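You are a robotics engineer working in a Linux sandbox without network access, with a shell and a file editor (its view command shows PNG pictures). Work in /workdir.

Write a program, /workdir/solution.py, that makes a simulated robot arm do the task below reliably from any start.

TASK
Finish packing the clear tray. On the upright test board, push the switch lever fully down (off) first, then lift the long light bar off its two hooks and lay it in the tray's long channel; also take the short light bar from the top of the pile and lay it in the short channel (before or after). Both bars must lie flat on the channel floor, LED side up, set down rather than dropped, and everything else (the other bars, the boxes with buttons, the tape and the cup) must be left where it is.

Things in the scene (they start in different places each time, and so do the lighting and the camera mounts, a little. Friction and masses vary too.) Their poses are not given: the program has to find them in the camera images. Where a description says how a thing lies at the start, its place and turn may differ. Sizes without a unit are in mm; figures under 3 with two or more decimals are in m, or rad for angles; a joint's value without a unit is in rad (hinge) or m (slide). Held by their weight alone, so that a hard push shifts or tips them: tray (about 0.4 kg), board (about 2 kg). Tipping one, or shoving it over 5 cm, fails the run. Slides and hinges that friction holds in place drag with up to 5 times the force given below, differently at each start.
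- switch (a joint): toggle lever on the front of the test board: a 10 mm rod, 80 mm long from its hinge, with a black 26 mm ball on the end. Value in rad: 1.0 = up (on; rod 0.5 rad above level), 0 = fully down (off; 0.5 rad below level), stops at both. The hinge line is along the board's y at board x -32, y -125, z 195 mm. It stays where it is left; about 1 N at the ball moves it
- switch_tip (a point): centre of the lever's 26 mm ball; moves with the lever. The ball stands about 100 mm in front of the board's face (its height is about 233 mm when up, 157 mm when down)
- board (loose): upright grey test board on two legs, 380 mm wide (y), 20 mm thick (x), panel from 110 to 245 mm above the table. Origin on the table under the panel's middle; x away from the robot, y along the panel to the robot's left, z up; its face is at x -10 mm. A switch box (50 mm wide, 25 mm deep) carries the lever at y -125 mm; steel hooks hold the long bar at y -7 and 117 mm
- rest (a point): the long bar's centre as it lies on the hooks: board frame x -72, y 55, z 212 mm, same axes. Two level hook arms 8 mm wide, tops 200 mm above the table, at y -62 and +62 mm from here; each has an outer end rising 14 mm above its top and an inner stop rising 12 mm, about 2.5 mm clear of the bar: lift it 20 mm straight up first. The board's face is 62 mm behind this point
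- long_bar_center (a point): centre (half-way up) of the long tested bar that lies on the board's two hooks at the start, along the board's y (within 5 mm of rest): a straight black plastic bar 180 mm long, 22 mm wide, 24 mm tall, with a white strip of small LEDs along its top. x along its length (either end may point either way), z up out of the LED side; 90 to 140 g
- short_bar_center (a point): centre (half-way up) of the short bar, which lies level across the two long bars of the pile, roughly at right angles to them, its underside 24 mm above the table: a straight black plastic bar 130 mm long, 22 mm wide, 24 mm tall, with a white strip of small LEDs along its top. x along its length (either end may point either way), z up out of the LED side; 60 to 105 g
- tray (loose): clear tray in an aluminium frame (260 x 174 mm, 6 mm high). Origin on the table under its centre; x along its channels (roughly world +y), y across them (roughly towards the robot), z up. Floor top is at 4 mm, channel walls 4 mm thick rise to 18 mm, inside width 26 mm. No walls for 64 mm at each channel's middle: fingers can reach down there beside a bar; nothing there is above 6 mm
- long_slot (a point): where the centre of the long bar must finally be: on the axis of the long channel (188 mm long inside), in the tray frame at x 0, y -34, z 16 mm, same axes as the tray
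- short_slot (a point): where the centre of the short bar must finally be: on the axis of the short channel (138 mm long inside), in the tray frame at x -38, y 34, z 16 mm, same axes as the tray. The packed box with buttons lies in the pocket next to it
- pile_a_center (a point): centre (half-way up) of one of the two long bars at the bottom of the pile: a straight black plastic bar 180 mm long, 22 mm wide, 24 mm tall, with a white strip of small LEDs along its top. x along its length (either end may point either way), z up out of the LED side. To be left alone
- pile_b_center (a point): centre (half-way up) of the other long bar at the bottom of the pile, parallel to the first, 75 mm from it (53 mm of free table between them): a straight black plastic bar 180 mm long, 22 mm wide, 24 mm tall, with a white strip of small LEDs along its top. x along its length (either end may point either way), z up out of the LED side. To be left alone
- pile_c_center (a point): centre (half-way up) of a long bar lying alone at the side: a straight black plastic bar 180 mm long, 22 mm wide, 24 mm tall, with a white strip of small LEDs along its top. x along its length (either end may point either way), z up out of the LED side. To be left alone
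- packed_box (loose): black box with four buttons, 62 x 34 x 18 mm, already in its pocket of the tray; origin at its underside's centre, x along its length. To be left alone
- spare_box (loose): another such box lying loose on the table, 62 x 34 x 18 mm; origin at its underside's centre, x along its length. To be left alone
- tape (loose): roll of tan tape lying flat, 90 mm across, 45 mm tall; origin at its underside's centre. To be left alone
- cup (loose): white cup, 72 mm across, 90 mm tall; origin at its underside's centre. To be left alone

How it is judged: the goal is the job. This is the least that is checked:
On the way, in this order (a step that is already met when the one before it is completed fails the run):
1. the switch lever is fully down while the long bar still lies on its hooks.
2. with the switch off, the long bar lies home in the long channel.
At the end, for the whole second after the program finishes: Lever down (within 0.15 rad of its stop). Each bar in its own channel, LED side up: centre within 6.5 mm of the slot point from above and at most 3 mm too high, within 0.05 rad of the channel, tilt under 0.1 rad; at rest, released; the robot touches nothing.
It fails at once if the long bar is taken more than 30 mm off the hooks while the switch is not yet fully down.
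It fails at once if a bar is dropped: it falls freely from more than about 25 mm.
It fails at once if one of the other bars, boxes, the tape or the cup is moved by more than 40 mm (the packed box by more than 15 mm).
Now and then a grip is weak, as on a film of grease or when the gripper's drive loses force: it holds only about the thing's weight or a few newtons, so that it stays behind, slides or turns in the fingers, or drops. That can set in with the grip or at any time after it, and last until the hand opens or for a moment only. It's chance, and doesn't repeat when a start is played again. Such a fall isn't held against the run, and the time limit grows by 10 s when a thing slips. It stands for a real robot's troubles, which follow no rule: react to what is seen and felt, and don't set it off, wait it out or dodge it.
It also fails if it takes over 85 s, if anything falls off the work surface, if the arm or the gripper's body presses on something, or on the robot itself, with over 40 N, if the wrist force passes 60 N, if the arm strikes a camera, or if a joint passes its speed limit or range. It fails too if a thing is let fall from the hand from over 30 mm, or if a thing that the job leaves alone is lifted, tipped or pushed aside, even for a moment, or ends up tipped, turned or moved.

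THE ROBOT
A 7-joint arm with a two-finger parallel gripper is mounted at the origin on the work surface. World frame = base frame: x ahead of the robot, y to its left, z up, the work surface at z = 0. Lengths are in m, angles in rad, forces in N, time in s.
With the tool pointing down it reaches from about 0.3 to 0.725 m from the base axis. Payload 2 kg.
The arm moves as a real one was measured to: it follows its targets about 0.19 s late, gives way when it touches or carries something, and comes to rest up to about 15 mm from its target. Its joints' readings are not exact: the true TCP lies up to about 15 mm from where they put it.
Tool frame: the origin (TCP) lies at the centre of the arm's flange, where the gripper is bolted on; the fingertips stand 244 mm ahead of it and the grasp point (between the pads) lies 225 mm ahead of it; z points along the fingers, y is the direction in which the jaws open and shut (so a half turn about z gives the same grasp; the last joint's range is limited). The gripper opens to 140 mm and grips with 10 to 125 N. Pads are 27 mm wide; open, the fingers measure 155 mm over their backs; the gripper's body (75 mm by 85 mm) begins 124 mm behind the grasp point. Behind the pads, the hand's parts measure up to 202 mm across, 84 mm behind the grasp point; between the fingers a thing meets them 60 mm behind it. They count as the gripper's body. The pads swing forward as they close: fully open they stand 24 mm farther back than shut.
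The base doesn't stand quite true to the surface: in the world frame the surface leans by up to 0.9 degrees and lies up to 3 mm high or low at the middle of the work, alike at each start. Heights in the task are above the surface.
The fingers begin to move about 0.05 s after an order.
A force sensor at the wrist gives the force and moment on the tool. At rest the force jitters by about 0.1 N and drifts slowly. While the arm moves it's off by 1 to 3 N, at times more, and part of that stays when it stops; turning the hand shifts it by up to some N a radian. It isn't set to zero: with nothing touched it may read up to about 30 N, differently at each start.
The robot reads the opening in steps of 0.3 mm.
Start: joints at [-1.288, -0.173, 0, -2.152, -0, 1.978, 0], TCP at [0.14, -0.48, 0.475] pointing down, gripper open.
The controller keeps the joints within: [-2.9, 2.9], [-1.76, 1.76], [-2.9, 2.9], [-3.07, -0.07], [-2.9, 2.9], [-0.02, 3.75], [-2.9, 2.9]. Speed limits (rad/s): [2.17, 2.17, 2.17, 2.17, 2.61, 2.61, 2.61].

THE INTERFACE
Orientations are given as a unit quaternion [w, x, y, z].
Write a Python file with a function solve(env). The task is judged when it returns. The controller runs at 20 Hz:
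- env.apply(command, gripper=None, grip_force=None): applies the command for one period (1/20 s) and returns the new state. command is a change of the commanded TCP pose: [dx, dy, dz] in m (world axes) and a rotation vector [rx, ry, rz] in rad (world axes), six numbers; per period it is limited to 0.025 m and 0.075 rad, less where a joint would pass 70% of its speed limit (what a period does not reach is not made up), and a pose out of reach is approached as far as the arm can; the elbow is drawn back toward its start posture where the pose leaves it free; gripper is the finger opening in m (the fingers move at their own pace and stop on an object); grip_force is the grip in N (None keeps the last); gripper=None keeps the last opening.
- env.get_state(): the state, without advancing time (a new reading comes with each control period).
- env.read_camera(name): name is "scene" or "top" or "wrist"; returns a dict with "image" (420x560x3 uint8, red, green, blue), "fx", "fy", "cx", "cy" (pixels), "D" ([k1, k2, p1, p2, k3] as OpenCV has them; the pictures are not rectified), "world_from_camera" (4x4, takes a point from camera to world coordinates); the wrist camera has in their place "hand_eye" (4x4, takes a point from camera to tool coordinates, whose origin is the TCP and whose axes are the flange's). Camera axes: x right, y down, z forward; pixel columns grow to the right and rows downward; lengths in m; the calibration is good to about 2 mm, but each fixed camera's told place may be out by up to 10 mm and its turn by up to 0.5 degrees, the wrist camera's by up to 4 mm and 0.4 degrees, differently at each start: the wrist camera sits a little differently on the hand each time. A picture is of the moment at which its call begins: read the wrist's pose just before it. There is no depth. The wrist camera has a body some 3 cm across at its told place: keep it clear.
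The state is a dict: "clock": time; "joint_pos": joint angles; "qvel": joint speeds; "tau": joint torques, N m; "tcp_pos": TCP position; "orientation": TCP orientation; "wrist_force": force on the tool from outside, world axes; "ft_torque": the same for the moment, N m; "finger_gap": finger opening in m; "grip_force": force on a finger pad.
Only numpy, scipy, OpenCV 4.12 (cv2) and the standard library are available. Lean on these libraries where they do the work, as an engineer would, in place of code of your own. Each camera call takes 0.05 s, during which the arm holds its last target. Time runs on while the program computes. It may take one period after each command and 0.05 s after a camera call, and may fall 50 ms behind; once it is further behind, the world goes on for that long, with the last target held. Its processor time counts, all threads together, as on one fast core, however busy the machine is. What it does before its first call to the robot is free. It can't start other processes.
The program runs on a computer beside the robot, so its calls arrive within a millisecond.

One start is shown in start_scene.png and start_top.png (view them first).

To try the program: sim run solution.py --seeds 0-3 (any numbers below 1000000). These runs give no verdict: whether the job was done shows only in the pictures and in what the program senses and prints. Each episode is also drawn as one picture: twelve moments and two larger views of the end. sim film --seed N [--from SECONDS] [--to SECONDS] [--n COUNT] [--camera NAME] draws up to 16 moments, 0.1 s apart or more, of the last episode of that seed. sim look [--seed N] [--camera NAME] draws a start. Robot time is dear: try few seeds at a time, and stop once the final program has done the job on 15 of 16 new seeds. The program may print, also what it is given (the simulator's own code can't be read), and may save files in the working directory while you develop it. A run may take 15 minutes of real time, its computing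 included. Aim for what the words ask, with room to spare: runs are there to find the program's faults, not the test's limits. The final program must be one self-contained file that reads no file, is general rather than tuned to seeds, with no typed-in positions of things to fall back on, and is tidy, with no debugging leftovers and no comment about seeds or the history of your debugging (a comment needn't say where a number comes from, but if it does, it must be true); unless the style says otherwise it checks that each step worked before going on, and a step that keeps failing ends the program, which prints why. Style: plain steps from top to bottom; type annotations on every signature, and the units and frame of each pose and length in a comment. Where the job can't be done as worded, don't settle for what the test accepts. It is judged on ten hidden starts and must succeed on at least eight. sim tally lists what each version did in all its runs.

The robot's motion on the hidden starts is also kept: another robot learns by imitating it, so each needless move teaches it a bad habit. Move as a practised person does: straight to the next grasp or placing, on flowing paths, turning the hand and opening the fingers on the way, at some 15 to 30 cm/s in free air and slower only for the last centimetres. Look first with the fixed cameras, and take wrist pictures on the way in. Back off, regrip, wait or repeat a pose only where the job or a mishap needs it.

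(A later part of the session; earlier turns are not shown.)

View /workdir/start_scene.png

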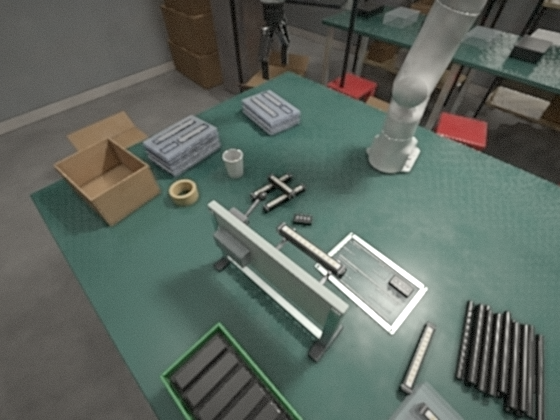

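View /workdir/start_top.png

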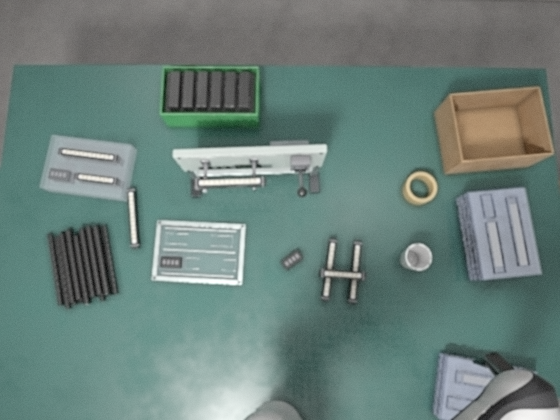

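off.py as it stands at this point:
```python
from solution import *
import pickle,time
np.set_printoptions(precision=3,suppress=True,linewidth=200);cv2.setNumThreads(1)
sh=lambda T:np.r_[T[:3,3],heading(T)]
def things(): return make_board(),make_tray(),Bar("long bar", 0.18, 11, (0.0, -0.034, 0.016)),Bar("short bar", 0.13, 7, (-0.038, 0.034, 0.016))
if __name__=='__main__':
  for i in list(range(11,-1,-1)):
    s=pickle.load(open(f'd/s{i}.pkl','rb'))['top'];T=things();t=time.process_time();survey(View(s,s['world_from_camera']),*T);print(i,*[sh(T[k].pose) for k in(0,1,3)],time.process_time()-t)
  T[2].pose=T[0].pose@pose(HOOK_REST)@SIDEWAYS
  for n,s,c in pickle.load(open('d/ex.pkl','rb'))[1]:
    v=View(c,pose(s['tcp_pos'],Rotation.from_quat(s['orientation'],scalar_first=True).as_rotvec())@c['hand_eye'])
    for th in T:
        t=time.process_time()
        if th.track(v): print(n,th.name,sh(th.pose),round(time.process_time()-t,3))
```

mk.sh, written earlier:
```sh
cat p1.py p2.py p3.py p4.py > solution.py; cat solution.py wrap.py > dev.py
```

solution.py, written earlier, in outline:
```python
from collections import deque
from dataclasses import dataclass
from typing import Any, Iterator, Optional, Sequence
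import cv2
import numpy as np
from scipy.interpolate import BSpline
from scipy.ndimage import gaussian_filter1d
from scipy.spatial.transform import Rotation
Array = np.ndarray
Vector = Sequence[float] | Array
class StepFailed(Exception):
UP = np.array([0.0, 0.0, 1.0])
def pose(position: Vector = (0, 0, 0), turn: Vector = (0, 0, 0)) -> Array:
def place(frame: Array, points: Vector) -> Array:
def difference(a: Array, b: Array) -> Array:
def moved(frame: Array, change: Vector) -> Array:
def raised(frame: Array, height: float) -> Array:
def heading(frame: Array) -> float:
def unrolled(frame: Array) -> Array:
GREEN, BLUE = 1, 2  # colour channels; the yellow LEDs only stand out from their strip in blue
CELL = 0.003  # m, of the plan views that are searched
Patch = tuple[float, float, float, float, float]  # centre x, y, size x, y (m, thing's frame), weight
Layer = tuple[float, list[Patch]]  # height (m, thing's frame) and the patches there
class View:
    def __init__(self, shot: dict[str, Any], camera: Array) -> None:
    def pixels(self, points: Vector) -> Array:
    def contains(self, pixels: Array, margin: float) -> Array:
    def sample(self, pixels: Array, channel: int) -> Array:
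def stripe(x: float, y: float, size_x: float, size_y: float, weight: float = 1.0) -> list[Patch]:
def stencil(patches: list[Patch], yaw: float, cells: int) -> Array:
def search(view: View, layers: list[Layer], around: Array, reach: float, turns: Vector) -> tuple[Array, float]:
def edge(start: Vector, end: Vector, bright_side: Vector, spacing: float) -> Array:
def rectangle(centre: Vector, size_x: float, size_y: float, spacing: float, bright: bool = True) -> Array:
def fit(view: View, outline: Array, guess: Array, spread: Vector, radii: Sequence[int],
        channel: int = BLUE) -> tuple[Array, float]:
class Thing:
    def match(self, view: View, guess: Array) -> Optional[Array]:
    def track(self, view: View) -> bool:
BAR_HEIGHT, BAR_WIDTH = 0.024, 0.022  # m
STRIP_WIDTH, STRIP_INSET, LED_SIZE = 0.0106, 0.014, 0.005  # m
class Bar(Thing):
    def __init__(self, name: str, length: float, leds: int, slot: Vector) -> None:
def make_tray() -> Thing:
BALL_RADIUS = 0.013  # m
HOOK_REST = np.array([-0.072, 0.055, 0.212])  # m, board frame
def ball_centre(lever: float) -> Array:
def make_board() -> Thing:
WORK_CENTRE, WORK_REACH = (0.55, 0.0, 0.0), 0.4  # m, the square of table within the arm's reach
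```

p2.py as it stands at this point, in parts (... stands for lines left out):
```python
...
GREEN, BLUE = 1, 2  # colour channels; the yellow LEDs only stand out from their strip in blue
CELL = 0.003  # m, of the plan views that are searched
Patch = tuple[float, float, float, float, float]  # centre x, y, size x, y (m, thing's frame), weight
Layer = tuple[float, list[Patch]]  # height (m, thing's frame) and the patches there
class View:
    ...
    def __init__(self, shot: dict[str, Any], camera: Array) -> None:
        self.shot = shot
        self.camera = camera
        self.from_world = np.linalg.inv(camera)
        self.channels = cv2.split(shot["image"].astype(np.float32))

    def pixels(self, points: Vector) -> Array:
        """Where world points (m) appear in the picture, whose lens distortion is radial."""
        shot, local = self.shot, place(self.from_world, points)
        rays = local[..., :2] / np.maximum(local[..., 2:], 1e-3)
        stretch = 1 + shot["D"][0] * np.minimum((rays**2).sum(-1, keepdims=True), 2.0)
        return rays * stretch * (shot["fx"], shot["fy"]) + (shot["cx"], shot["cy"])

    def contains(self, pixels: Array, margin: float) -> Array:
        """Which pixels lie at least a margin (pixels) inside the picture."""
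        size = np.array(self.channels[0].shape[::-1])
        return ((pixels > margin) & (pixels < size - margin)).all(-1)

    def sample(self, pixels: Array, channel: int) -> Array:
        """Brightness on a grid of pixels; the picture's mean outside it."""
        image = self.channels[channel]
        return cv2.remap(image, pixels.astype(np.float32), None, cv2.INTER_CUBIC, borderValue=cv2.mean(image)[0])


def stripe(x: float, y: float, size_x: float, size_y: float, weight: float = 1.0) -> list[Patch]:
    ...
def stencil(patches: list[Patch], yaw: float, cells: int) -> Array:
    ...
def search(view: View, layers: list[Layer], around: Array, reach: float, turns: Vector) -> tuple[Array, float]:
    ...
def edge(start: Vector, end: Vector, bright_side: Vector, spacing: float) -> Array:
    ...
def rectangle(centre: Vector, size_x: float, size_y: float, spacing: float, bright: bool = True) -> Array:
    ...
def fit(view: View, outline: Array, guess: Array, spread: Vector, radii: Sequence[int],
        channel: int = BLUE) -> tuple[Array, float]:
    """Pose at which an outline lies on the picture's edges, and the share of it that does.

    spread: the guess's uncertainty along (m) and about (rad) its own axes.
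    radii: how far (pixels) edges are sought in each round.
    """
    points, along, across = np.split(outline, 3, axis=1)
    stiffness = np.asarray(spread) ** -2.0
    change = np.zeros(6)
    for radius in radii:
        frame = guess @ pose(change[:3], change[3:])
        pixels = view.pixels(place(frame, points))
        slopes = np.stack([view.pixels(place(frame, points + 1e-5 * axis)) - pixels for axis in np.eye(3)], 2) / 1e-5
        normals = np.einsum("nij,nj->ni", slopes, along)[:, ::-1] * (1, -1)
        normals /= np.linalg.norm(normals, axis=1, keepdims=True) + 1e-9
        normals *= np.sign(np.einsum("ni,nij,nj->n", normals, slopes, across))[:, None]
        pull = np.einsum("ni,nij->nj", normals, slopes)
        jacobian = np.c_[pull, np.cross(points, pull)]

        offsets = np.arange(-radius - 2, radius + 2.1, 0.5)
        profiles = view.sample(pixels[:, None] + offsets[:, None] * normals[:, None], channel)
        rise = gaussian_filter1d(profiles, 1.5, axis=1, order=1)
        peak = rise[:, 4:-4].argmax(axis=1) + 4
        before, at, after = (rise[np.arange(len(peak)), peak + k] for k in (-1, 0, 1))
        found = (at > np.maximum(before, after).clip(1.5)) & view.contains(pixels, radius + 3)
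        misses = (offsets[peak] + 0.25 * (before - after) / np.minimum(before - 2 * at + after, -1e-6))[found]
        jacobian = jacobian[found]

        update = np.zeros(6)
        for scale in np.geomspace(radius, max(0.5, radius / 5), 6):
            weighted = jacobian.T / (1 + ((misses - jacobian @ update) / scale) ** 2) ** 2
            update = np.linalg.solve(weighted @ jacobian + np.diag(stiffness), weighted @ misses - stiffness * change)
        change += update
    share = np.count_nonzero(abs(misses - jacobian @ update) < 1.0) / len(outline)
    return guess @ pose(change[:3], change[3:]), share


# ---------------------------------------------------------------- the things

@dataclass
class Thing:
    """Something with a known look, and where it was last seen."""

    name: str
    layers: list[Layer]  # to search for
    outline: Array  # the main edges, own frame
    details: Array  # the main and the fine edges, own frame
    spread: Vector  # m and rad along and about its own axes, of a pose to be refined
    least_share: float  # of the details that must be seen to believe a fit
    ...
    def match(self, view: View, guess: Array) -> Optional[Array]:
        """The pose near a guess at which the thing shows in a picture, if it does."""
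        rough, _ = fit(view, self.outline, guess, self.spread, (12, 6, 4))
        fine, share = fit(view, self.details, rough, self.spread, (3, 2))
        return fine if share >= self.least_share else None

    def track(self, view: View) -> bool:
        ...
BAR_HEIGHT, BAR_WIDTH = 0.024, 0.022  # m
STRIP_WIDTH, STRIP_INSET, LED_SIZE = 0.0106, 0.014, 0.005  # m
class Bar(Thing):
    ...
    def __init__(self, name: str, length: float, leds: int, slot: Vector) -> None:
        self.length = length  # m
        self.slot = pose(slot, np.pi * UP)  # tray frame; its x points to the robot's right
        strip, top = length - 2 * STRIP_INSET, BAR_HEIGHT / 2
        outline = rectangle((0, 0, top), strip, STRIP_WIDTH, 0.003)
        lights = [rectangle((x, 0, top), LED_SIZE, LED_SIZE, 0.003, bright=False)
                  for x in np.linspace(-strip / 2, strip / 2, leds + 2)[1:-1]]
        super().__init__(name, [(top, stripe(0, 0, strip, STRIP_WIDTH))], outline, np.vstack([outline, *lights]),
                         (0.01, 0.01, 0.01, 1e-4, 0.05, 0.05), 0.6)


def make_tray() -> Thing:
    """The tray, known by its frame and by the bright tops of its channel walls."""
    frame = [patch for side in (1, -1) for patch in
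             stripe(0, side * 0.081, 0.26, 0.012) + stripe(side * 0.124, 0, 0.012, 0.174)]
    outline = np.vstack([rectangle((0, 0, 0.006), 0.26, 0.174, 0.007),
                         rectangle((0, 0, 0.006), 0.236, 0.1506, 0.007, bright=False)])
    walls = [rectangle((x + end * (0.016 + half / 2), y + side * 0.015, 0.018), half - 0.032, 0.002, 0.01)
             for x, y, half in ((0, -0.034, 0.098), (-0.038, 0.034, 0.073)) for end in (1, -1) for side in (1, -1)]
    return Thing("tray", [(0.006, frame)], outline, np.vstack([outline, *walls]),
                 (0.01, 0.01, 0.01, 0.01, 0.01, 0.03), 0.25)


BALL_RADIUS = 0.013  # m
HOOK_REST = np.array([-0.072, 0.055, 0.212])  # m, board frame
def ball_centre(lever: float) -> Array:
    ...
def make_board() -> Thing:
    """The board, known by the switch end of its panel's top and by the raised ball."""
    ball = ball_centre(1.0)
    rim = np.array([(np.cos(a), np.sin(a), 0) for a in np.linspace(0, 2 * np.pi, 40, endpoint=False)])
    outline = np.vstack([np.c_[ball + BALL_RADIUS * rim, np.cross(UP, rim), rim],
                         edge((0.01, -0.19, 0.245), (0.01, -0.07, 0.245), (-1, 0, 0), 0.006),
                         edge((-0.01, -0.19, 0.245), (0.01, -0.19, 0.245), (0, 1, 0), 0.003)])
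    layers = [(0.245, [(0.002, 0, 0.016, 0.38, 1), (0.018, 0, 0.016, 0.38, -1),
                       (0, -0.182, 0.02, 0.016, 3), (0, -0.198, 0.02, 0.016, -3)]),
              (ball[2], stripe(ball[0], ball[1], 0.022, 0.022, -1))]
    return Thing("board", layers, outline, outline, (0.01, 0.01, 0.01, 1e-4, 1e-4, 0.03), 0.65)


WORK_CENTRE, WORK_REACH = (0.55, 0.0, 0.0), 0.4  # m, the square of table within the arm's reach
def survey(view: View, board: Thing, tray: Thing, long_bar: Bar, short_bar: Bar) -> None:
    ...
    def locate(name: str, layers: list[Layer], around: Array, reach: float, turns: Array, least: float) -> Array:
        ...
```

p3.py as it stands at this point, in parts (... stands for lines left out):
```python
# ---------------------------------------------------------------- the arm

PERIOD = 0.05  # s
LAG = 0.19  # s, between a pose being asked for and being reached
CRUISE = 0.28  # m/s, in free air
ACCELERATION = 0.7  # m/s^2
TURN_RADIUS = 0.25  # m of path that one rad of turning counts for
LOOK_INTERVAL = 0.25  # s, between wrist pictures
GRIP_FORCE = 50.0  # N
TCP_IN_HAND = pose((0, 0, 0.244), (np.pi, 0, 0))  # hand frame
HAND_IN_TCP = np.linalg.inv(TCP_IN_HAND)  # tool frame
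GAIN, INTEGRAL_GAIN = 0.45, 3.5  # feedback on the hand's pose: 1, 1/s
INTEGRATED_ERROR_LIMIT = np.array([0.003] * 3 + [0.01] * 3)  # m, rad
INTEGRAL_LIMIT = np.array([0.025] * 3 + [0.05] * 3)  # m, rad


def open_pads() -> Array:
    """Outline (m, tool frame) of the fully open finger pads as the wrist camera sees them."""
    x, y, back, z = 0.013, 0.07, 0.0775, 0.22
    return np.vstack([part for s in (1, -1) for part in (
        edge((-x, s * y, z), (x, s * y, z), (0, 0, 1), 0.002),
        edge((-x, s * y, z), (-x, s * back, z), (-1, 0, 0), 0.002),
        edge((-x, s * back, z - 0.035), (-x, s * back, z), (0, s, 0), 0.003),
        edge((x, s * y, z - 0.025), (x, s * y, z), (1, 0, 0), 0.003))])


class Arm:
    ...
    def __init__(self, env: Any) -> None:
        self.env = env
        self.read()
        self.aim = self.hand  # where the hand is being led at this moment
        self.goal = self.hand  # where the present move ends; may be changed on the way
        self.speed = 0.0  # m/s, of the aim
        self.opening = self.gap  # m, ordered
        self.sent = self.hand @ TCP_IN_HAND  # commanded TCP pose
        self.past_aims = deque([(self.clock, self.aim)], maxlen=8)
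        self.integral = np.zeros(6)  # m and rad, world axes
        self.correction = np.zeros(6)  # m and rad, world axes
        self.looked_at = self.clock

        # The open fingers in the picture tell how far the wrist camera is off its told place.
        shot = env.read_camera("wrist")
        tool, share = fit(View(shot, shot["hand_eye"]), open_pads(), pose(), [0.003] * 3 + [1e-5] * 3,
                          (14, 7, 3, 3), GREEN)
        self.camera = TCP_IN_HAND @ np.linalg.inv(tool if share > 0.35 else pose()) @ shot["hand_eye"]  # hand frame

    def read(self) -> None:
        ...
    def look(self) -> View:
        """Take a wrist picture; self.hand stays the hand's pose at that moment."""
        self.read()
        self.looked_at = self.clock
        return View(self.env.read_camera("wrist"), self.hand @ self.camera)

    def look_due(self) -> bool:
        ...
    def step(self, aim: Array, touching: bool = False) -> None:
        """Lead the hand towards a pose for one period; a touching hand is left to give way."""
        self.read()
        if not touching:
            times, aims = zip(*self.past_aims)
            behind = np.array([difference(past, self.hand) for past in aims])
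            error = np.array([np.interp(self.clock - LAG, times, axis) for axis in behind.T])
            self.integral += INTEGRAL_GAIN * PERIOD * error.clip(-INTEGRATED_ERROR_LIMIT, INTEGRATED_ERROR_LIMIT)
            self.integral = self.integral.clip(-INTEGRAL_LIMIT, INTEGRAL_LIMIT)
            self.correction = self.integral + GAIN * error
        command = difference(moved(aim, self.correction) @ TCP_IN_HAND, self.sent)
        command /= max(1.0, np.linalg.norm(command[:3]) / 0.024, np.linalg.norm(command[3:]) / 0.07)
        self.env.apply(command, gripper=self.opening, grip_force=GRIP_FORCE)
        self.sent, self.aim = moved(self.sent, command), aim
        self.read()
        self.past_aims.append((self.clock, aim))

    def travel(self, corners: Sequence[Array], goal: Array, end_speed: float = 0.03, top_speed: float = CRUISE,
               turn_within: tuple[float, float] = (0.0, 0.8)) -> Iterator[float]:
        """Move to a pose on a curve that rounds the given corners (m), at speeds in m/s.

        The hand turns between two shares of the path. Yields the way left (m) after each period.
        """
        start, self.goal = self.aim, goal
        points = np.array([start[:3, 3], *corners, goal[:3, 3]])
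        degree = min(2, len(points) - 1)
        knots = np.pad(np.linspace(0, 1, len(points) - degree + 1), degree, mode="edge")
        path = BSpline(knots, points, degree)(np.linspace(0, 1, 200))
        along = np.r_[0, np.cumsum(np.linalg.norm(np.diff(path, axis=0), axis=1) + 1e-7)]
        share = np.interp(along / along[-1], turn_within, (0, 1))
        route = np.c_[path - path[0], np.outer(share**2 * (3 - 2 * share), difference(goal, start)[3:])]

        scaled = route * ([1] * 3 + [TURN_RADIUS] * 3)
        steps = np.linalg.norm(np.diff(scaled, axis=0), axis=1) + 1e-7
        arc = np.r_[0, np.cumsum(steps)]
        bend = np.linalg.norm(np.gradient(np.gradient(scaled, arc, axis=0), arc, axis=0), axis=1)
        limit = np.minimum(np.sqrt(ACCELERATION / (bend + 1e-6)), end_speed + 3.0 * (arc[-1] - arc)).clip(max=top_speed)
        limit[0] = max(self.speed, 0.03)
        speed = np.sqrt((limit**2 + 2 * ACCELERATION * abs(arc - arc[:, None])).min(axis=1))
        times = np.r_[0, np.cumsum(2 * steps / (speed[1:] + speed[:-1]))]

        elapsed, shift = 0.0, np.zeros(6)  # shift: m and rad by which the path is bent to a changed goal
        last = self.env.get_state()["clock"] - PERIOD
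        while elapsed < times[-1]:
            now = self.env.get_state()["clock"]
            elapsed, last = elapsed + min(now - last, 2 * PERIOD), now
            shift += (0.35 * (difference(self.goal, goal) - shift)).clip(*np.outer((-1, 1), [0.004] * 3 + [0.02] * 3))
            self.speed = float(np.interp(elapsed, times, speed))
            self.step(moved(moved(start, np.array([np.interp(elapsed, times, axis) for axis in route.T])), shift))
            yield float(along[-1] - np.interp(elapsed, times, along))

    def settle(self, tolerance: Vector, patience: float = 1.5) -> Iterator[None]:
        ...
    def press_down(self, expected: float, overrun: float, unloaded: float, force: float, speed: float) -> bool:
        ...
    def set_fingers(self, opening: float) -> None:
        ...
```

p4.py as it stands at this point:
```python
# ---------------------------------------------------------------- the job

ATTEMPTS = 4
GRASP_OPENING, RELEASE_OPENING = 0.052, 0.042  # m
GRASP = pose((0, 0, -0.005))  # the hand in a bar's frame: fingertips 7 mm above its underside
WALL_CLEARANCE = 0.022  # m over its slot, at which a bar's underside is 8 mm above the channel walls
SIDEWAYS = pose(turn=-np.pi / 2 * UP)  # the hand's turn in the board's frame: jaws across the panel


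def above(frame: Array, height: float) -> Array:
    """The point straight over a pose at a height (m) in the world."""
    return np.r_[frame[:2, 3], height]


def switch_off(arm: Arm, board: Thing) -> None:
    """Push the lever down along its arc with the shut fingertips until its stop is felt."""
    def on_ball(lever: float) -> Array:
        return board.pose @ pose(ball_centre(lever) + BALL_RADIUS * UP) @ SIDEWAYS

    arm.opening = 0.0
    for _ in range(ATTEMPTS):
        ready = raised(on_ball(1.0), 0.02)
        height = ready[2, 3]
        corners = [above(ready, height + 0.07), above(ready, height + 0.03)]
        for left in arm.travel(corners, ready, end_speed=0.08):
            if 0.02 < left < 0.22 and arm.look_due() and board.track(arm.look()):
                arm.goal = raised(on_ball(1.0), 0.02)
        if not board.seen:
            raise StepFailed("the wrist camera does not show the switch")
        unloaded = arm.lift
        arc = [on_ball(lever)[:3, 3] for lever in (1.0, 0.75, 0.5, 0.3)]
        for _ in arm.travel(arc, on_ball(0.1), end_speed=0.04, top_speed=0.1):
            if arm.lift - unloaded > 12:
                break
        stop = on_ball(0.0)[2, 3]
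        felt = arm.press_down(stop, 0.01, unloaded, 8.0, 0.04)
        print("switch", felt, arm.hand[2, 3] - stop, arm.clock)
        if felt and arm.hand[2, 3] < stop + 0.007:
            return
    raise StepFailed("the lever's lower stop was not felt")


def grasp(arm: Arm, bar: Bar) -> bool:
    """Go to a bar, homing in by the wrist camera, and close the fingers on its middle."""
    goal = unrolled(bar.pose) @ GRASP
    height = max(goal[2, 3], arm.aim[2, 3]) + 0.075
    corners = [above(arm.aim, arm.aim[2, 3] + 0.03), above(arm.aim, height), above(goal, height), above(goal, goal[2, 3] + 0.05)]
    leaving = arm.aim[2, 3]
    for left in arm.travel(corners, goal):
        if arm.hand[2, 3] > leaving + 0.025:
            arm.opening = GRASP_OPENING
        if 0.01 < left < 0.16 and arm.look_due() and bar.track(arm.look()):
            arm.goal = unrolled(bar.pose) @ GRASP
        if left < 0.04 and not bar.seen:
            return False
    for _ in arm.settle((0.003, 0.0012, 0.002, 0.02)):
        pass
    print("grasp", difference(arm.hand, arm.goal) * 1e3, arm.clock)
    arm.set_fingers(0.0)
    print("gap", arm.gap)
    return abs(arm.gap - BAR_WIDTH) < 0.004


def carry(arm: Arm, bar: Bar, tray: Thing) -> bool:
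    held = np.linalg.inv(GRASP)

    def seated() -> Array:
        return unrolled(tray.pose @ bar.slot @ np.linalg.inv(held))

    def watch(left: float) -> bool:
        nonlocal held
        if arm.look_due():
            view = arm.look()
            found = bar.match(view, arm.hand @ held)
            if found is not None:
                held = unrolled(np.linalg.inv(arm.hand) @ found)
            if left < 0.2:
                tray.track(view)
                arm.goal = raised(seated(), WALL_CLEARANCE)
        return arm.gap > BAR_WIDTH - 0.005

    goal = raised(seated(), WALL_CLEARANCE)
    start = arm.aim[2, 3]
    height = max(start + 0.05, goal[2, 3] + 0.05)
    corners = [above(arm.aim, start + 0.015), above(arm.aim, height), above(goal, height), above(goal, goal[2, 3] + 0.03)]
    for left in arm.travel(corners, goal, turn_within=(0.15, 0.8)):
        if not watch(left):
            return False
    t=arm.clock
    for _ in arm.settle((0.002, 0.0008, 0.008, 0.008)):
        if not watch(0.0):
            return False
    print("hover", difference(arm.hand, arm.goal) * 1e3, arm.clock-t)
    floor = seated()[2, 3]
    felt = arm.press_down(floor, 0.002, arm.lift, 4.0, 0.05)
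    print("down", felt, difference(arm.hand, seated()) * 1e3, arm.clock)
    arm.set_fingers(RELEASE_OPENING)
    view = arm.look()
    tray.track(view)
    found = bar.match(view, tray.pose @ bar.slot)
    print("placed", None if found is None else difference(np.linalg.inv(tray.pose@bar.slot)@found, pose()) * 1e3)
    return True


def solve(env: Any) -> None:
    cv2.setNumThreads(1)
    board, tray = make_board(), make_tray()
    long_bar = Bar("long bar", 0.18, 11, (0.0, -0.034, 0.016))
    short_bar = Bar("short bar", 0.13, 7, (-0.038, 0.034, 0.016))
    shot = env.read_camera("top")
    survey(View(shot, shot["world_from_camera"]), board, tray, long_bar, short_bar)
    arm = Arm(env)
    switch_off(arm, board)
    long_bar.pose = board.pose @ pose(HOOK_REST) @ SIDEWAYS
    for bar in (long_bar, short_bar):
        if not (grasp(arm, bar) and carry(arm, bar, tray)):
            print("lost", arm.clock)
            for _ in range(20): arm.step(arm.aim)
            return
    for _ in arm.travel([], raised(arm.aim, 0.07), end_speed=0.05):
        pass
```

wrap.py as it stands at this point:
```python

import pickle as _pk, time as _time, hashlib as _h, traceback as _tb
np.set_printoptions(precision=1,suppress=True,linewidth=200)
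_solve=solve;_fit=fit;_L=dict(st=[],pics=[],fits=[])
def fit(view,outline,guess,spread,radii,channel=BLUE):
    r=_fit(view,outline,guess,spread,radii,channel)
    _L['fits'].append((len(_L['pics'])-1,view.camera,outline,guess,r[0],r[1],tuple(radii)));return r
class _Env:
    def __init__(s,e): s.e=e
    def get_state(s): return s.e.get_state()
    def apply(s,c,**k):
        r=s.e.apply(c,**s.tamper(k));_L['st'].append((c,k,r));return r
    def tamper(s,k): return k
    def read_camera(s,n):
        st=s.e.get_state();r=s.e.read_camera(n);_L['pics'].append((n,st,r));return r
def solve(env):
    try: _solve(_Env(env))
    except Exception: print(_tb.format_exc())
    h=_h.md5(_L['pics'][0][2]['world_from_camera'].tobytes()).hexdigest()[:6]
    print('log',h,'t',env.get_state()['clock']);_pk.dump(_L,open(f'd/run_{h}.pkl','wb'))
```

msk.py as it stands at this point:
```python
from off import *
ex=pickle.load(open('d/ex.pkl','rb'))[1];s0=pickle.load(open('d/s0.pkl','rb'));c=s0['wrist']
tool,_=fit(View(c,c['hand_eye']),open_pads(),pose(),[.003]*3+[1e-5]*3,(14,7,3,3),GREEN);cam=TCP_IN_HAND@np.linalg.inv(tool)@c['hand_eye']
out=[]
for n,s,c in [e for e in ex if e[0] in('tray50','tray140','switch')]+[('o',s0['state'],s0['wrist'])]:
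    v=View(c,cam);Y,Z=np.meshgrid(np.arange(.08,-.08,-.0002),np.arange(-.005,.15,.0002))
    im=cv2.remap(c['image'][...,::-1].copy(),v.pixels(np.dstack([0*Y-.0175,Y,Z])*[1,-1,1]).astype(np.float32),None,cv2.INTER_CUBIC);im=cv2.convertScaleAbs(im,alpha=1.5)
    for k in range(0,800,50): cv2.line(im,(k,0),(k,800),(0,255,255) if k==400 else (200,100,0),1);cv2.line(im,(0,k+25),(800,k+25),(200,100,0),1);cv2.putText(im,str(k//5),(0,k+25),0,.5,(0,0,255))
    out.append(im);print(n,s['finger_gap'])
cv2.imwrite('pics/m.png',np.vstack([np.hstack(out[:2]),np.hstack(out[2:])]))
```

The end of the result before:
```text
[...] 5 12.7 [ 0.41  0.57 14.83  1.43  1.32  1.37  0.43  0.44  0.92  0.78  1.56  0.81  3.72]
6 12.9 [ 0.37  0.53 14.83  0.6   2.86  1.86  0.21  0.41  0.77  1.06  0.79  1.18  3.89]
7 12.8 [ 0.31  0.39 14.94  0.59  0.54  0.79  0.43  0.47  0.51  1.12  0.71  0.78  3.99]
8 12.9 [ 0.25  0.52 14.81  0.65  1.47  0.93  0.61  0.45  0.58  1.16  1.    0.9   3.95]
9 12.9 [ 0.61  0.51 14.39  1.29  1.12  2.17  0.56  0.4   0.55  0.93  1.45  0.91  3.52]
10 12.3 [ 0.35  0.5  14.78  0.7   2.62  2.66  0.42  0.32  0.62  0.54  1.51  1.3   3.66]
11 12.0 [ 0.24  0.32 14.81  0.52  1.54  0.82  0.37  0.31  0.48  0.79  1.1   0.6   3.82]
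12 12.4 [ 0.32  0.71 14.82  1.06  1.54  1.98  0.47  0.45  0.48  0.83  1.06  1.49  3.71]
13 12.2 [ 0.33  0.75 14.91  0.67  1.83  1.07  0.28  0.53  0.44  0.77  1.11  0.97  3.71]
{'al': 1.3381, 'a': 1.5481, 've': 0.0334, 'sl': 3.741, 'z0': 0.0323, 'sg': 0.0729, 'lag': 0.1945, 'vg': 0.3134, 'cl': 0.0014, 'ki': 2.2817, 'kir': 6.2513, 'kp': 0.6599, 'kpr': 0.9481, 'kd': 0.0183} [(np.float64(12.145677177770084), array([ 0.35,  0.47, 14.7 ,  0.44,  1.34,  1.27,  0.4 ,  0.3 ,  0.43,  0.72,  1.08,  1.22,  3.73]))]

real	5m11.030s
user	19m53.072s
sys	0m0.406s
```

```bash
cd /workdir; python3 - <<'E'
s=open('p2.py').read()
s=s.replace('''        self.channels = cv2.split(shot["image"].astype(np.float32))
''','''        self.channels = cv2.split(shot["image"].astype(np.float32))
        self.clear = np.zeros(shot["image"].shape[:2], np.uint8)  # 1 where nothing known is in the way
        self.clear[6:-6, 6:-6] = 1
''')
a=s.index('    def contains');b=s.index('    def sample')
s=s[:a]+'''    def hide(self, corners: Array) -> None:
        """Disregard what lies behind a convex body, given by its corners (m)."""
        hull = cv2.convexHull(self.pixels(corners).round().astype(np.int32))
        cv2.fillConvexPoly(self.clear, hull, 0)
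        cv2.polylines(self.clear, [hull], True, 0, 5)

    def shows(self, pixels: Array) -> Array:
        """Which of a list of pixels lie in the picture and are not hidden."""
        return cv2.remap(self.clear, pixels[None].astype(np.float32), None, cv2.INTER_NEAREST)[0] > 0

'''+s[b:]
s=s.replace('''        found = (at > np.maximum(before, after).clip(1.5)) & view.contains(pixels, radius + 3)
''','''        visible = view.shows(pixels)
        found = (at > np.maximum(before, after).clip(1.5)) & view.shows(pixels + offsets[peak, None] * normals) & visible
''')
s=s.replace("< 1.0) / len(outline)","< 1.0) / max(visible.sum(), least_visible * len(outline))")
s=s.replace("        channel: int = BLUE) ->","        channel: int = BLUE, least_visible: float = 0.75) ->")
s=s.replace("    least_share: float  # of the details that must be seen to believe a fit","    least_visible: float  # share of the details that a picture has to show")
s=s.replace('''(3, 2))
        return fine if share >= self.least_share else None''','''(3, 2), BLUE, self.least_visible)
        return fine if share > 0.7 else None''')
s=s.replace('''(0.01, 0.01, 0.01, 1e-4, 0.05, 0.05), 0.6)
''','''(0.01, 0.01, 0.01, 1e-4, 0.1, 0.05), 0.75)

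    def match(self, view: View, guess: Array) -> Optional[Array]:
        """As for any thing, but a slope too slight to be told from one picture is left as guessed."""
        found = super().match(view, guess)
        if found is None or abs(found[2, 0] - guess[2, 0]) > 0.06:
            return found
        guess = moved(guess, np.r_[found[:3, 3] - guess[:3, 3], (heading(found) - heading(guess)) * UP])
        return fit(view, self.details, guess, (0.01, 0.01, 0.01, 1e-4, 1e-4, 0.05), (3, 2))[0]
''')
s=s.replace("0.03), 0.25)","0.03), 0.4)").replace("0.03), 0.65)","0.03), 0.7)")
s=s.replace('''def fit(''','''def prism(section: Sequence[tuple[float, float]], length: float) -> Array:
    """Corners (m) of a body with a cross-section in y and z, centred on x = 0."""
    return np.array([(end * length / 2, y, z) for y, z in section for end in (1, -1)])


def fit(''')
open('p2.py','w').write(s)

s=open('p3.py').read()
a=s.index('GAIN, INTEGRAL_GAIN');b=s.index('def open_pads')
s=s[:a]+'''GAIN = np.repeat([0.55, 0.7], 3)  # feedback on the hand's position and turn
INTEGRAL_GAIN = np.repeat([2.5, 5.5], 3)  # 1/s
DAMPING = 0.02  # s
INTEGRATED_ERROR_LIMIT = np.repeat([0.002, 0.006], 3)  # m, rad
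INTEGRAL_LIMIT = np.repeat([0.03, 0.06], 3)  # m, rad
BENDING_LIMIT = np.repeat([0.004, 0.02], 3)  # m, rad by which a path gives to a changed goal each period


def gripper_parts(gap: float) -> list[Array]:
    """Convex bodies (m, hand frame) that cover the gripper at an opening (m)."""
    y, z = gap / 2, 0.024 * (gap / 0.14) ** 2
    pad = prism([(y, z), (y + 0.008, z), (y + 0.012, z + 0.07), (y, z + 0.07)], 0.027)
    links = prism([(y, z + 0.06), (y + 0.015, z + 0.058), (y + 0.034, z + 0.085), (0.075, 0.16), (0.007, 0.175)], 0.037)
    body = prism([(0.04, 0.165), (-0.04, 0.165), (0.04, 0.18), (-0.04, 0.18)], 0.06)
    return [body, pad, links, pad * (1, -1, 1), links * (1, -1, 1)]


'''+s[b:]
s=s.replace("CRUISE = 0.28","CRUISE = 0.3").replace("ACCELERATION = 0.7  # m/s^2","CREEP = 0.035  # m/s, for the last centimetres\nACCELERATION = 1.0  # m/s^2").replace("LOOK_INTERVAL = 0.25","LOOK_INTERVAL = 0.3")
s=s.replace('''        return View(self.env.read_camera("wrist"), self.hand @ self.camera)
''','''        view = View(self.env.read_camera("wrist"), self.hand @ self.camera)
        for part in gripper_parts(self.gap):
            view.hide(place(self.hand, part))
        return view
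''')
s=s.replace('''        self.integral = np.zeros(6)  #''','''        self.error = np.zeros(6)  # m and rad, world axes, by which the hand is off its path
        self.integral = np.zeros(6)  #''')
a=s.index('            self.integral += INT');b=s.index('        command = diff')
s=s[:a]+'''            rate = INTEGRAL_GAIN / (1 + (self.speed / CRUISE) ** 2)
            self.integral += rate * PERIOD * error.clip(-INTEGRATED_ERROR_LIMIT, INTEGRATED_ERROR_LIMIT)
            self.integral = self.integral.clip(-INTEGRAL_LIMIT, INTEGRAL_LIMIT)
            self.correction = self.integral + GAIN * error + DAMPING * (error - self.error) / PERIOD
            self.error = error
'''+s[b:]
s=s.replace("        self.sent, self.aim = moved(self.sent, command), aim\n","        self.speed = float(np.linalg.norm(aim[:3, 3] - self.aim[:3, 3])) / PERIOD\n        self.sent, self.aim = moved(self.sent, command), aim\n")
s=s[:s.index('    def travel')]+'''    def travel(self, corners: Sequence[Array], goal: Array, slow_for: float = 0.0, slow: float = CREEP,
               turn_within: tuple[float, float] = (0.1, 0.7)) -> Iterator[float]:
        """Move to a pose on a curve that rounds the given corners (m). Yields the way left (m) each period.

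        The last slow_for (m) are covered at the speed slow (m/s); the hand turns between two shares of the path.
        """
        start, self.goal = self.aim, goal
        points = np.array([start[:3, 3], *corners, goal[:3, 3]])
        degree = min(2, len(points) - 1)
        knots = np.pad(np.linspace(0, 1, len(points) - degree + 1), degree, mode="edge")
        path = BSpline(knots, points, degree)(np.linspace(0, 1, 200))
        along = np.r_[0, np.cumsum(np.linalg.norm(np.diff(path, axis=0), axis=1) + 1e-7)]
        share = np.interp(along / along[-1], turn_within, (0, 1))
        turns = np.outer(share**2 * (3 - 2 * share), difference(goal, start)[3:])

        scaled = np.c_[path, TURN_RADIUS * turns]
        steps = np.linalg.norm(np.diff(scaled, axis=0), axis=1) + 1e-7
        arc = np.r_[0, np.cumsum(steps)]
        bend = np.linalg.norm(np.gradient(np.gradient(scaled, arc, axis=0), arc, axis=0), axis=1) + 1e-6
        arrival = slow + 3.7 * (arc[-1] - arc - slow_for).clip(0)
        limit = np.minimum(np.sqrt(ACCELERATION / bend), arrival).clip(max=CRUISE)
        limit[0] = CREEP
        speed = np.sqrt((limit**2 + 2 * ACCELERATION * abs(arc - arc[:, None])).min(axis=1))
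        times = np.r_[0, np.cumsum(2 * steps / (speed[1:] + speed[:-1]))]
        ticks = np.arange(-PERIOD, times[-1] + 2 * PERIOD, PERIOD)
        route = [np.interp(ticks, times, axis) for axis in np.c_[path - path[0], turns, along[-1] - along].T]

        shift = np.zeros(6)  # m and rad by which the path is bent towards a changed goal
        for *change, left in gaussian_filter1d(route, 1.4, mode="nearest").T:
            shift += (0.3 * (difference(self.goal, goal) - shift)).clip(-BENDING_LIMIT, BENDING_LIMIT)
            self.step(moved(moved(start, np.array(change)), shift))
            yield left

    def offset(self) -> Array:
        """How far the hand is off the goal: along and across the goal's heading, in height (m), in heading (rad)."""
        error = difference(self.hand, self.goal)
        return np.r_[error[:3] @ pose(turn=heading(self.goal) * UP)[:3, :3], error[5]]

    def descend(self, gate: float, tolerance: Vector) -> Iterator[float]:
        """Sink onto the goal, and go on sinking slowly. Yields the hand's height (m) over it each period.

        Waits briefly at the height gate (m) while off by more than tolerance (m along, m across, rad).
        """
        patience = 2.0  # s
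        while True:
            change = (0.3 * difference(self.goal, self.aim)).clip(-BENDING_LIMIT, BENDING_LIMIT)
            height = self.aim[2, 3] - self.goal[2, 3]
            pace = np.clip(CREEP + 3.7 * (height - gate - 0.015), CREEP, CRUISE) if height > 0 else CREEP / 3
            if height > gate - 0.002 and patience > 0 and (abs(self.offset()[[0, 1, 3]]) > tolerance).any():
                pace = min(pace, max(0.0, 3.0 * (height - gate)))
                patience -= PERIOD * (pace < 0.01)
            change[2] = -pace * PERIOD
            self.step(moved(self.aim, change))
            yield self.offset()[2]

    def set_fingers(self, opening: float) -> None:
        """Order an opening (m) and hold still until the fingers have stopped."""
        self.opening = opening
        gaps = []
        while len(gaps) < 3 or (abs(gaps[-1] - gaps[-2]) > 0.001 and len(gaps) < 30):
            self.step(self.aim, touching=True)
            gaps.append(self.gap)


'''
open('p3.py','w').write(s)
E
cat > p4.py <<'E'
# ---------------------------------------------------------------- the job

ATTEMPTS = 4
GRASP_OPENING, RELEASE_OPENING = 0.052, 0.042  # m
GRASP = pose((0, 0, -0.006))  # the hand in a bar's frame: fingertips 6 mm above its underside
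SIDEWAYS = pose(turn=-np.pi / 2 * UP)  # the hand's turn in the board's frame: jaws across the panel


def above(frame: Array, height: float) -> Array:
    """The point straight over a pose at a height (m) in the world."""
    return np.r_[frame[:2, 3], height]


def arch(start: Array, goal: Array, rise: float, fall: float) -> list[Array]:
    """Corners (m) of a path that leaves and arrives upright, at least rise and fall (m) high at its ends."""
    height = max(start[2, 3] + rise, goal[2, 3] + fall)
    return [above(start, start[2, 3] + rise / 3), above(start, height),
            above(goal, height), above(goal, goal[2, 3] + fall / 2)]


def switch_off(arm: Arm, board: Thing) -> None:
    """Push the lever down along its arc with the shut fingertips until its stop is felt."""
    def on_ball(lever: float) -> Array:
        return board.pose @ pose(ball_centre(lever) + BALL_RADIUS * UP) @ SIDEWAYS

    arm.opening = 0.0
    for attempt in range(ATTEMPTS):
        top = on_ball(1.0)
        corners = [above(top, top[2, 3] + 0.1), above(top, top[2, 3] + 0.04), top[:3, 3]]
        corners += [on_ball(lever)[:3, 3] for lever in (0.75, 0.5, 0.3)]
        if attempt:
            corners.insert(0, above(arm.aim, top[2, 3] + 0.1))
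        for left in arm.travel(corners, on_ball(0.1), slow_for=0.08, slow=0.09, turn_within=(0.0, 0.7)):
            if 0.09 < left < 0.32 and arm.look_due() and board.track(arm.look()):
                arm.goal = on_ball(0.1)
            if left > 0.08:
                unloaded = arm.lift
            elif not board.seen or arm.lift - unloaded > 12:
                break
        if not board.seen:
            raise StepFailed("the wrist camera does not show the switch")
        stop = on_ball(0.0)[2, 3]
        while arm.lift - unloaded < 7 and arm.aim[2, 3] > stop - 0.02:
            arm.step(raised(arm.aim, -0.025 * PERIOD), touching=True)
        print("switch", arm.lift - unloaded, arm.hand[2, 3] - stop, arm.clock)
        if arm.lift - unloaded >= 7 and arm.hand[2, 3] < stop + 0.007:
            return
    raise StepFailed("the lever's lower stop was not felt")


def grasp(arm: Arm, bar: Bar) -> bool:
    """Go to a bar, homing in by the wrist camera, and close the fingers on its middle."""
    def aim_at_bar(height: float) -> None:
        if arm.look_due() and bar.track(arm.look()):
            arm.goal = raised(unrolled(bar.pose) @ GRASP, height)

    ready, leaving = raised(unrolled(bar.pose) @ GRASP, 0.04), arm.aim[2, 3]
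    for left in arm.travel(arch(arm.aim, ready, 0.06, 0.05), ready, slow=0.07):
        if arm.hand[2, 3] > leaving + 0.025:
            arm.opening = GRASP_OPENING
        if left < 0.13:
            aim_at_bar(0.04)
        if left < 0.008:
            break
    if not bar.seen:
        return False
    arm.goal = unrolled(bar.pose) @ GRASP
    for height in arm.descend(0.008, (0.004, 0.0015, 0.02)):
        if height > 0.015:
            aim_at_bar(0.0)
        if arm.aim[2, 3] < arm.goal[2, 3]:
            break
    arm.set_fingers(0.0)
    print("grasp", arm.offset() * 1e3, arm.gap, arm.clock)
    return abs(arm.gap - BAR_WIDTH) < 0.005


def carry(arm: Arm, bar: Bar, tray: Thing) -> bool:
    held = np.linalg.inv(GRASP)

    def seated() -> Array:
        slot = tray.pose @ bar.slot
        return unrolled(pose(slot[:3, 3], heading(slot) * UP) @ np.linalg.inv(held))

    def watch(near: bool, height: float) -> bool:
        nonlocal held
        if arm.look_due():
            view = arm.look()
            found = bar.match(view, arm.hand @ held)
            if found is not None:
                held = unrolled(np.linalg.inv(arm.hand) @ found)
            else: print('unseen',arm.clock)
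            if near:
                view.hide(place(arm.hand @ held, prism([(y,z) for y in(.012,-.012) for z in (.012,-.012)], bar.length)))
                if not tray.track(view): print('no tray',arm.clock)
                arm.goal = raised(seated(), height)
        return arm.gap > BAR_WIDTH - 0.006

    ready = raised(seated(), 0.04)
    for left in arm.travel(arch(arm.aim, ready, 0.055, 0.04), ready, slow=0.07):
        if not watch(left < 0.17, 0.04):
            return False
        if left < 0.008:
            break
    for _ in range(3):
        arm.goal = seated()
        t=arm.clock;pr=False
        for height in arm.descend(0.018, (0.002, 0.0008, 0.008)):
            if height > 0.02:
                unloaded = arm.lift
            if not watch(True, 0.0):
                return False
            if height<.015 and not pr: pr=True;print("enter", arm.offset() * 1e3, arm.clock-t)
            if arm.lift - unloaded > 3.5 or height < -0.003:
                break
        print("down", arm.lift - unloaded, arm.offset() * 1e3, arm.clock, held[:3,3]*1e3, held[2,0])
        if height < 0.005:
            break
        for _ in arm.travel([], raised(arm.goal, 0.03)):
            pass
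    else:
        raise StepFailed("does not enter")
    arm.set_fingers(RELEASE_OPENING)
    view = arm.look()
    tray.track(view)
    found = bar.match(view, unrolled(tray.pose @ bar.slot))
    print("placed", None if found is None else difference(np.linalg.inv(tray.pose@bar.slot)@found, pose()) * 1e3)
    return True


def solve(env: Any) -> None:
    cv2.setNumThreads(1)
    board, tray = make_board(), make_tray()
    long_bar = Bar("long bar", 0.18, 11, (0.0, -0.034, 0.016))
    short_bar = Bar("short bar", 0.13, 7, (-0.038, 0.034, 0.016))
    shot = env.read_camera("top")
    survey(View(shot, shot["world_from_camera"]), board, tray, long_bar, short_bar)
    arm = Arm(env)
    switch_off(arm, board)
    long_bar.pose = board.pose @ pose(HOOK_REST) @ SIDEWAYS
    for bar in (long_bar, short_bar):
        if not (grasp(arm, bar) and carry(arm, bar, tray)):
            print("lost", arm.clock)
            for _ in range(20): arm.step(arm.aim)
            return
    for _ in arm.travel([], raised(arm.aim, 0.07), slow=0.05):
        pass
E
sed -i 's/channel=BLUE):/*a):/; s/radii,channel)/radii,*a)/' wrap.py
cat >> wrap.py <<'E'
    _g=[(round(s['clock'],2),round(s['grip_force'])) for c,k,s in _L['st'] if k['gripper']==0 and .015<s['finger_gap']<.0225 and s['grip_force']<40]
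    if len(_g)>3: print('WEAK',_g[:3],_g[-1],min(g for t,g in _g[3:]))
E
sh mk.sh; cat > rp.py <<'E'
import sys
from off import *
import solution as S
np.set_printoptions(precision=1,suppress=True,linewidth=200)
B,Tr,Lb,Sb=things();H=lambda s:pose(s['tcp_pos'],Rotation.from_quat(s['orientation'],scalar_first=True).as_rotvec())@HAND_IN_TCP
six=lambda T:np.r_[T[:3,3],Rotation.from_matrix(T[:3,:3]).as_euler('xyz')]*1e3
ims=[]
for h in sys.argv[1:]:
  L=pickle.load(open(f'd/run_{h}.pkl','rb'))
  for j,cam,o,g,T,q,r in L['fits']:
    if r==(12,6,4):
        n,s,c=L['pics'][j];v=View(c,cam)
        for p in gripper_parts(s['finger_gap']): v.hide(place(H(s),p))
        th=[t for t in(B,Tr,Lb,Sb) if len(t.outline)==len(o)][0]
        if th in(Lb,Sb): g=g.copy();g[:3,:3]=pose(turn=heading(g)*UP)[:3,:3]
        a,_=fit(v,th.outline,g,th.spread,r);a,q2=fit(v,th.details,a,th.spread,(3,2),BLUE,th.least_visible)
        print(round(s['clock'],2),th.name,round(q2,2),round(v.shows(v.pixels(place(a,th.details[:,:3]))).mean(),2),six(a))
        ims.append(np.where(v.clear[...,None],c['image'][...,::-1],c['image'][...,::-1]//2+np.uint8([0,0,90])))
ims=[ims[int(k)] for k in np.linspace(0,len(ims)-1,6)];cv2.imwrite('pics/m.png',np.vstack([np.hstack(ims[i:i+3]) for i in (0,3)]))
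E
sed -i 's/^@dataclass$/@dataclass(eq=False)/' p2.py; sh mk.sh; python3 rp.py 5b344a;  python3 rp.py a00f04 | grep -e board -e short
```

View /workdir/pics/m.png

```text
2.26 board 0.64 0.6 [756.1   6.1  -3.7   0.   -0.  -86. ]
2.51 board 0.85 0.64 [754.3  11.  -10.2  -0.   -0.  -42.1]
2.76 board 0.75 1.0 [751.2  13.5   2.7  -0.   -0.  -28.9]
3.01 board 0.77 0.96 [752.6  13.8   1.8  -0.   -0.  -32.1]
6.36 long bar 0.69 0.8 [  683.1    33.7   209.1    -0.     -1.  -1605.4]
6.61 long bar 1.0 1.0 [  684.7    71.3   210.5     0.    -13.8 -1608.6]
6.86 long bar 0.99 0.98 [  684.6    71.5   212.3    -0.     -4.7 -1609.6]
7.11 long bar 1.0 0.96 [  684.4    71.8   212.1     0.     -6.  -1609.9]
8.21 long bar 0.84 0.66 [  683.     72.5   213.     -0.1   -32.5 -1608.5]
8.46 long bar 0.86 0.66 [  683.5    73.6   214.5    -0.    -26.4 -1609.2]
8.71 long bar 0.85 0.66 [  684.2    76.5   236.4    -0.    -22.5 -1612.1]
8.96 long bar 0.84 0.66 [  665.1    92.5   258.1    -0.    -14.6 -1596.9]
9.21 long bar 0.84 0.66 [  606.4   125.2   260.3    -0.    -11.  -1585.7]
9.46 long bar 0.84 0.66 [  541.8   157.9   252.6     0.     -9.4 -1569.4]
9.46 tray 0.75 0.68 [ 469.8  149.6   -3.3   -6.9    2.3 1578.3]
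9.71 long bar 0.82 0.66 [  499.3   168.    210.8    -0.    -13.8 -1558.9]
9.71 tray 0.81 0.62 [ 469.4  151.1   -1.6   -8.8    8.8 1580.7]
9.96 long bar 0.82 0.66 [  493.9   157.5   144.3    -0.      7.3 -1577.7]
9.96 tray 0.85 0.6 [ 468.1  152.8   -1.4  -11.4   11.3 1584. ]
10.21 long bar 0.83 0.66 [  498.8   153.     83.9    -0.      3.1 -1576.9]
10.21 tray 0.86 0.6 [ 467.   154.    -1.3  -15.7   13.  1586.1]
10.46 long bar 0.87 0.66 [  500.2   153.2    49.9    -0.      2.1 -1557.5]
10.46 tray 0.73 0.58 [ 466.8  155.    -2.6    3.5   12.5 1590. ]
11.56 tray 0.87 0.49 [ 465.5  155.9   -1.3  -29.5    4.5 1588. ]
11.56 long bar 0.98 0.9 [  499.8   154.8    14.3     0.      6.7 -1554.5]
13.06 short bar 0.05 0.05 [  478.1  -190.2    39.      0.2    20.8 -1676.3]
13.31 short bar 0.13 0.54 [  481.5  -196.4    46.1    -0.4   -60.4 -1657.3]
13.56 short bar 0.31 0.4 [  519.1  -191.8    34.3     0.2     9.7 -1664.9]
13.81 short bar 0.66 0.5 [  517.7  -201.1    35.2    -0.1   -25.5 -1667.3]
14.06 short bar 0.8 0.61 [  517.4  -201.1    33.6    -0.    -30.5 -1666.3]
15.56 short bar 0.81 0.64 [  519.4  -199.1    34.2    -0.      9.  -1673.4]
15.81 short bar 0.86 0.7 [  517.9  -198.6    35.5     0.1     9.9 -1667.2]
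16.06 short bar 0.86 0.69 [  519.9  -199.9    63.4     0.1     8.2 -1665.8]
16.31 short bar 0.88 0.69 [  517.   -175.3    86.6     0.1    -3.1 -1669.4]
16.56 short bar 0.88 0.69 [  494.2  -102.9    87.      0.     -7.3 -1642.5]
16.81 short bar 0.88 0.7 [  472.8   -31.4    90.8    -0.3   -60.  -1600.2]
16.81 tray 0.79 0.46 [ 464.4  151.3   -3.7  -13.5    8.7 1586.1]
17.06 short bar 0.87 0.7 [  450.5    30.6    91.7    -0.5   -90.9 -1564.9]
17.06 tray 0.79 0.58 [ 465.4  152.7   -2.3  -16.2    9.6 1586.7]
17.31 short bar 0.9 0.7 [  434.5    85.4    84.4    -0.8  -112.1 -1539.7]
17.31 tray 0.76 0.55 [ 466.   153.8   -1.   -15.6   11.7 1586.8]
17.56 short bar 0.86 0.7 [  428.7   109.1    79.5    -0.7  -111.8 -1537.9]
17.56 tray 0.76 0.57 [ 466.2  154.9   -0.8  -14.1    5.3 1588.4]
17.81 short bar 0.9 0.7 [  429.6   110.6    65.2    -0.5   -98.2 -1546.3]
17.81 tray 0.79 0.54 [ 465.9  155.4   -0.8  -15.7    5.8 1588.8]
18.06 short bar 0.91 0.7 [  429.4   112.3    42.7    -0.5   -96.6 -1548.8]
18.06 tray 0.79 0.5 [ 465.4  155.6   -0.6  -17.4    9.3 1587.2]
18.31 short bar 0.86 0.7 [  429.5   114.2    36.     -0.5   -88.2 -1551.9]
18.31 tray 0.78 0.5 [ 465.3  155.8   -0.7  -17.     8.4 1587.7]
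18.56 short bar 0.87 0.7 [  432.2   116.9    38.2    -0.4   -86.9 -1552.1]
18.56 tray 0.78 0.49 [ 465.3  155.7   -0.7  -17.5    8.9 1587.4]
19.76 tray 0.86 0.43 [ 464.9  156.2   -0.8  -19.1    9.1 1588.5]
19.76 short bar 0.9 0.95 [  431.5   116.4    10.3    -0.3   -30.9 -1538.1]
2.35 board 0.28 0.6 [747.3 105.6  -3.1   0.    0.  102.3]
2.6 board 0.79 0.79 [735.4  68.8 -14.3   0.   -0.   50.1]
2.85 board 0.66 1.0 [730.7  72.2   4.3  -0.   -0.   71.9]
3.1 board 0.76 0.76 [730.7  74.2   9.2   0.   -0.   67.9]
3.1 board 0.78 0.76 [730.7  74.3   9.1   0.    0.   68.1]
13.65 short bar 0.07 0.13 [  458.8  -169.4    38.5     0.1    18.1 -1959.2]
13.9 short bar 0.16 0.21 [  478.7  -170.9    37.8     0.2    13.9 -1939.2]
14.15 short bar 0.99 0.86 [  474.3  -180.3    34.9    -0.1    15.4 -1939.3]
14.4 short bar 0.98 1.0 [  474.   -180.     35.1    -0.     21.9 -1940.8]
15.4 short bar 0.94 0.8 [  474.8  -179.3    34.4    -0.      4.2 -1937.9]
15.65 short bar 0.94 0.8 [  475.2  -180.3    35.7    -0.      4.7 -1940.3]
15.9 short bar 0.94 0.8 [  478.   -177.     59.7    -0.     11.8 -1935. ]
16.15 short bar 0.96 0.8 [  478.5  -149.8    81.8    -0.      7.9 -1917.6]
16.4 short bar 0.97 0.8 [  470.2   -83.1    81.3    -0.     -1.5 -1807.2]
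16.65 short bar 0.96 0.8 [  461.5   -27.9    84.6     0.    -11.2 -1647.8]
16.9 short bar 0.97 0.8 [  453.7    14.4    86.1     0.    -21.5 -1477.4]
17.15 short bar 0.95 0.8 [  445.1    77.     84.      0.    -22.3 -1375.4]
17.4 short bar 0.99 0.8 [  438.9   105.5    82.3     0.    -10.6 -1373. ]
17.65 short bar 0.94 0.8 [  442.3   103.9    60.6     0.     -7.5 -1386.9]
17.9 short bar 0.93 0.8 [  442.7   104.7    39.4     0.     -3.3 -1392. ]
18.15 short bar 0.97 0.8 [  443.9   107.5    36.6     0.      1.1 -1394.9]
18.4 short bar 0.98 0.8 [  444.7   107.6    37.     -0.      4.7 -1398.7]
18.65 short bar 0.94 0.8 [  445.1   107.5    37.2     0.      7.  -1395.7]
19.65 short bar 0.2 1.0 [  444.3   112.2    31.6     4.2   -65.5 -1480.3]
```

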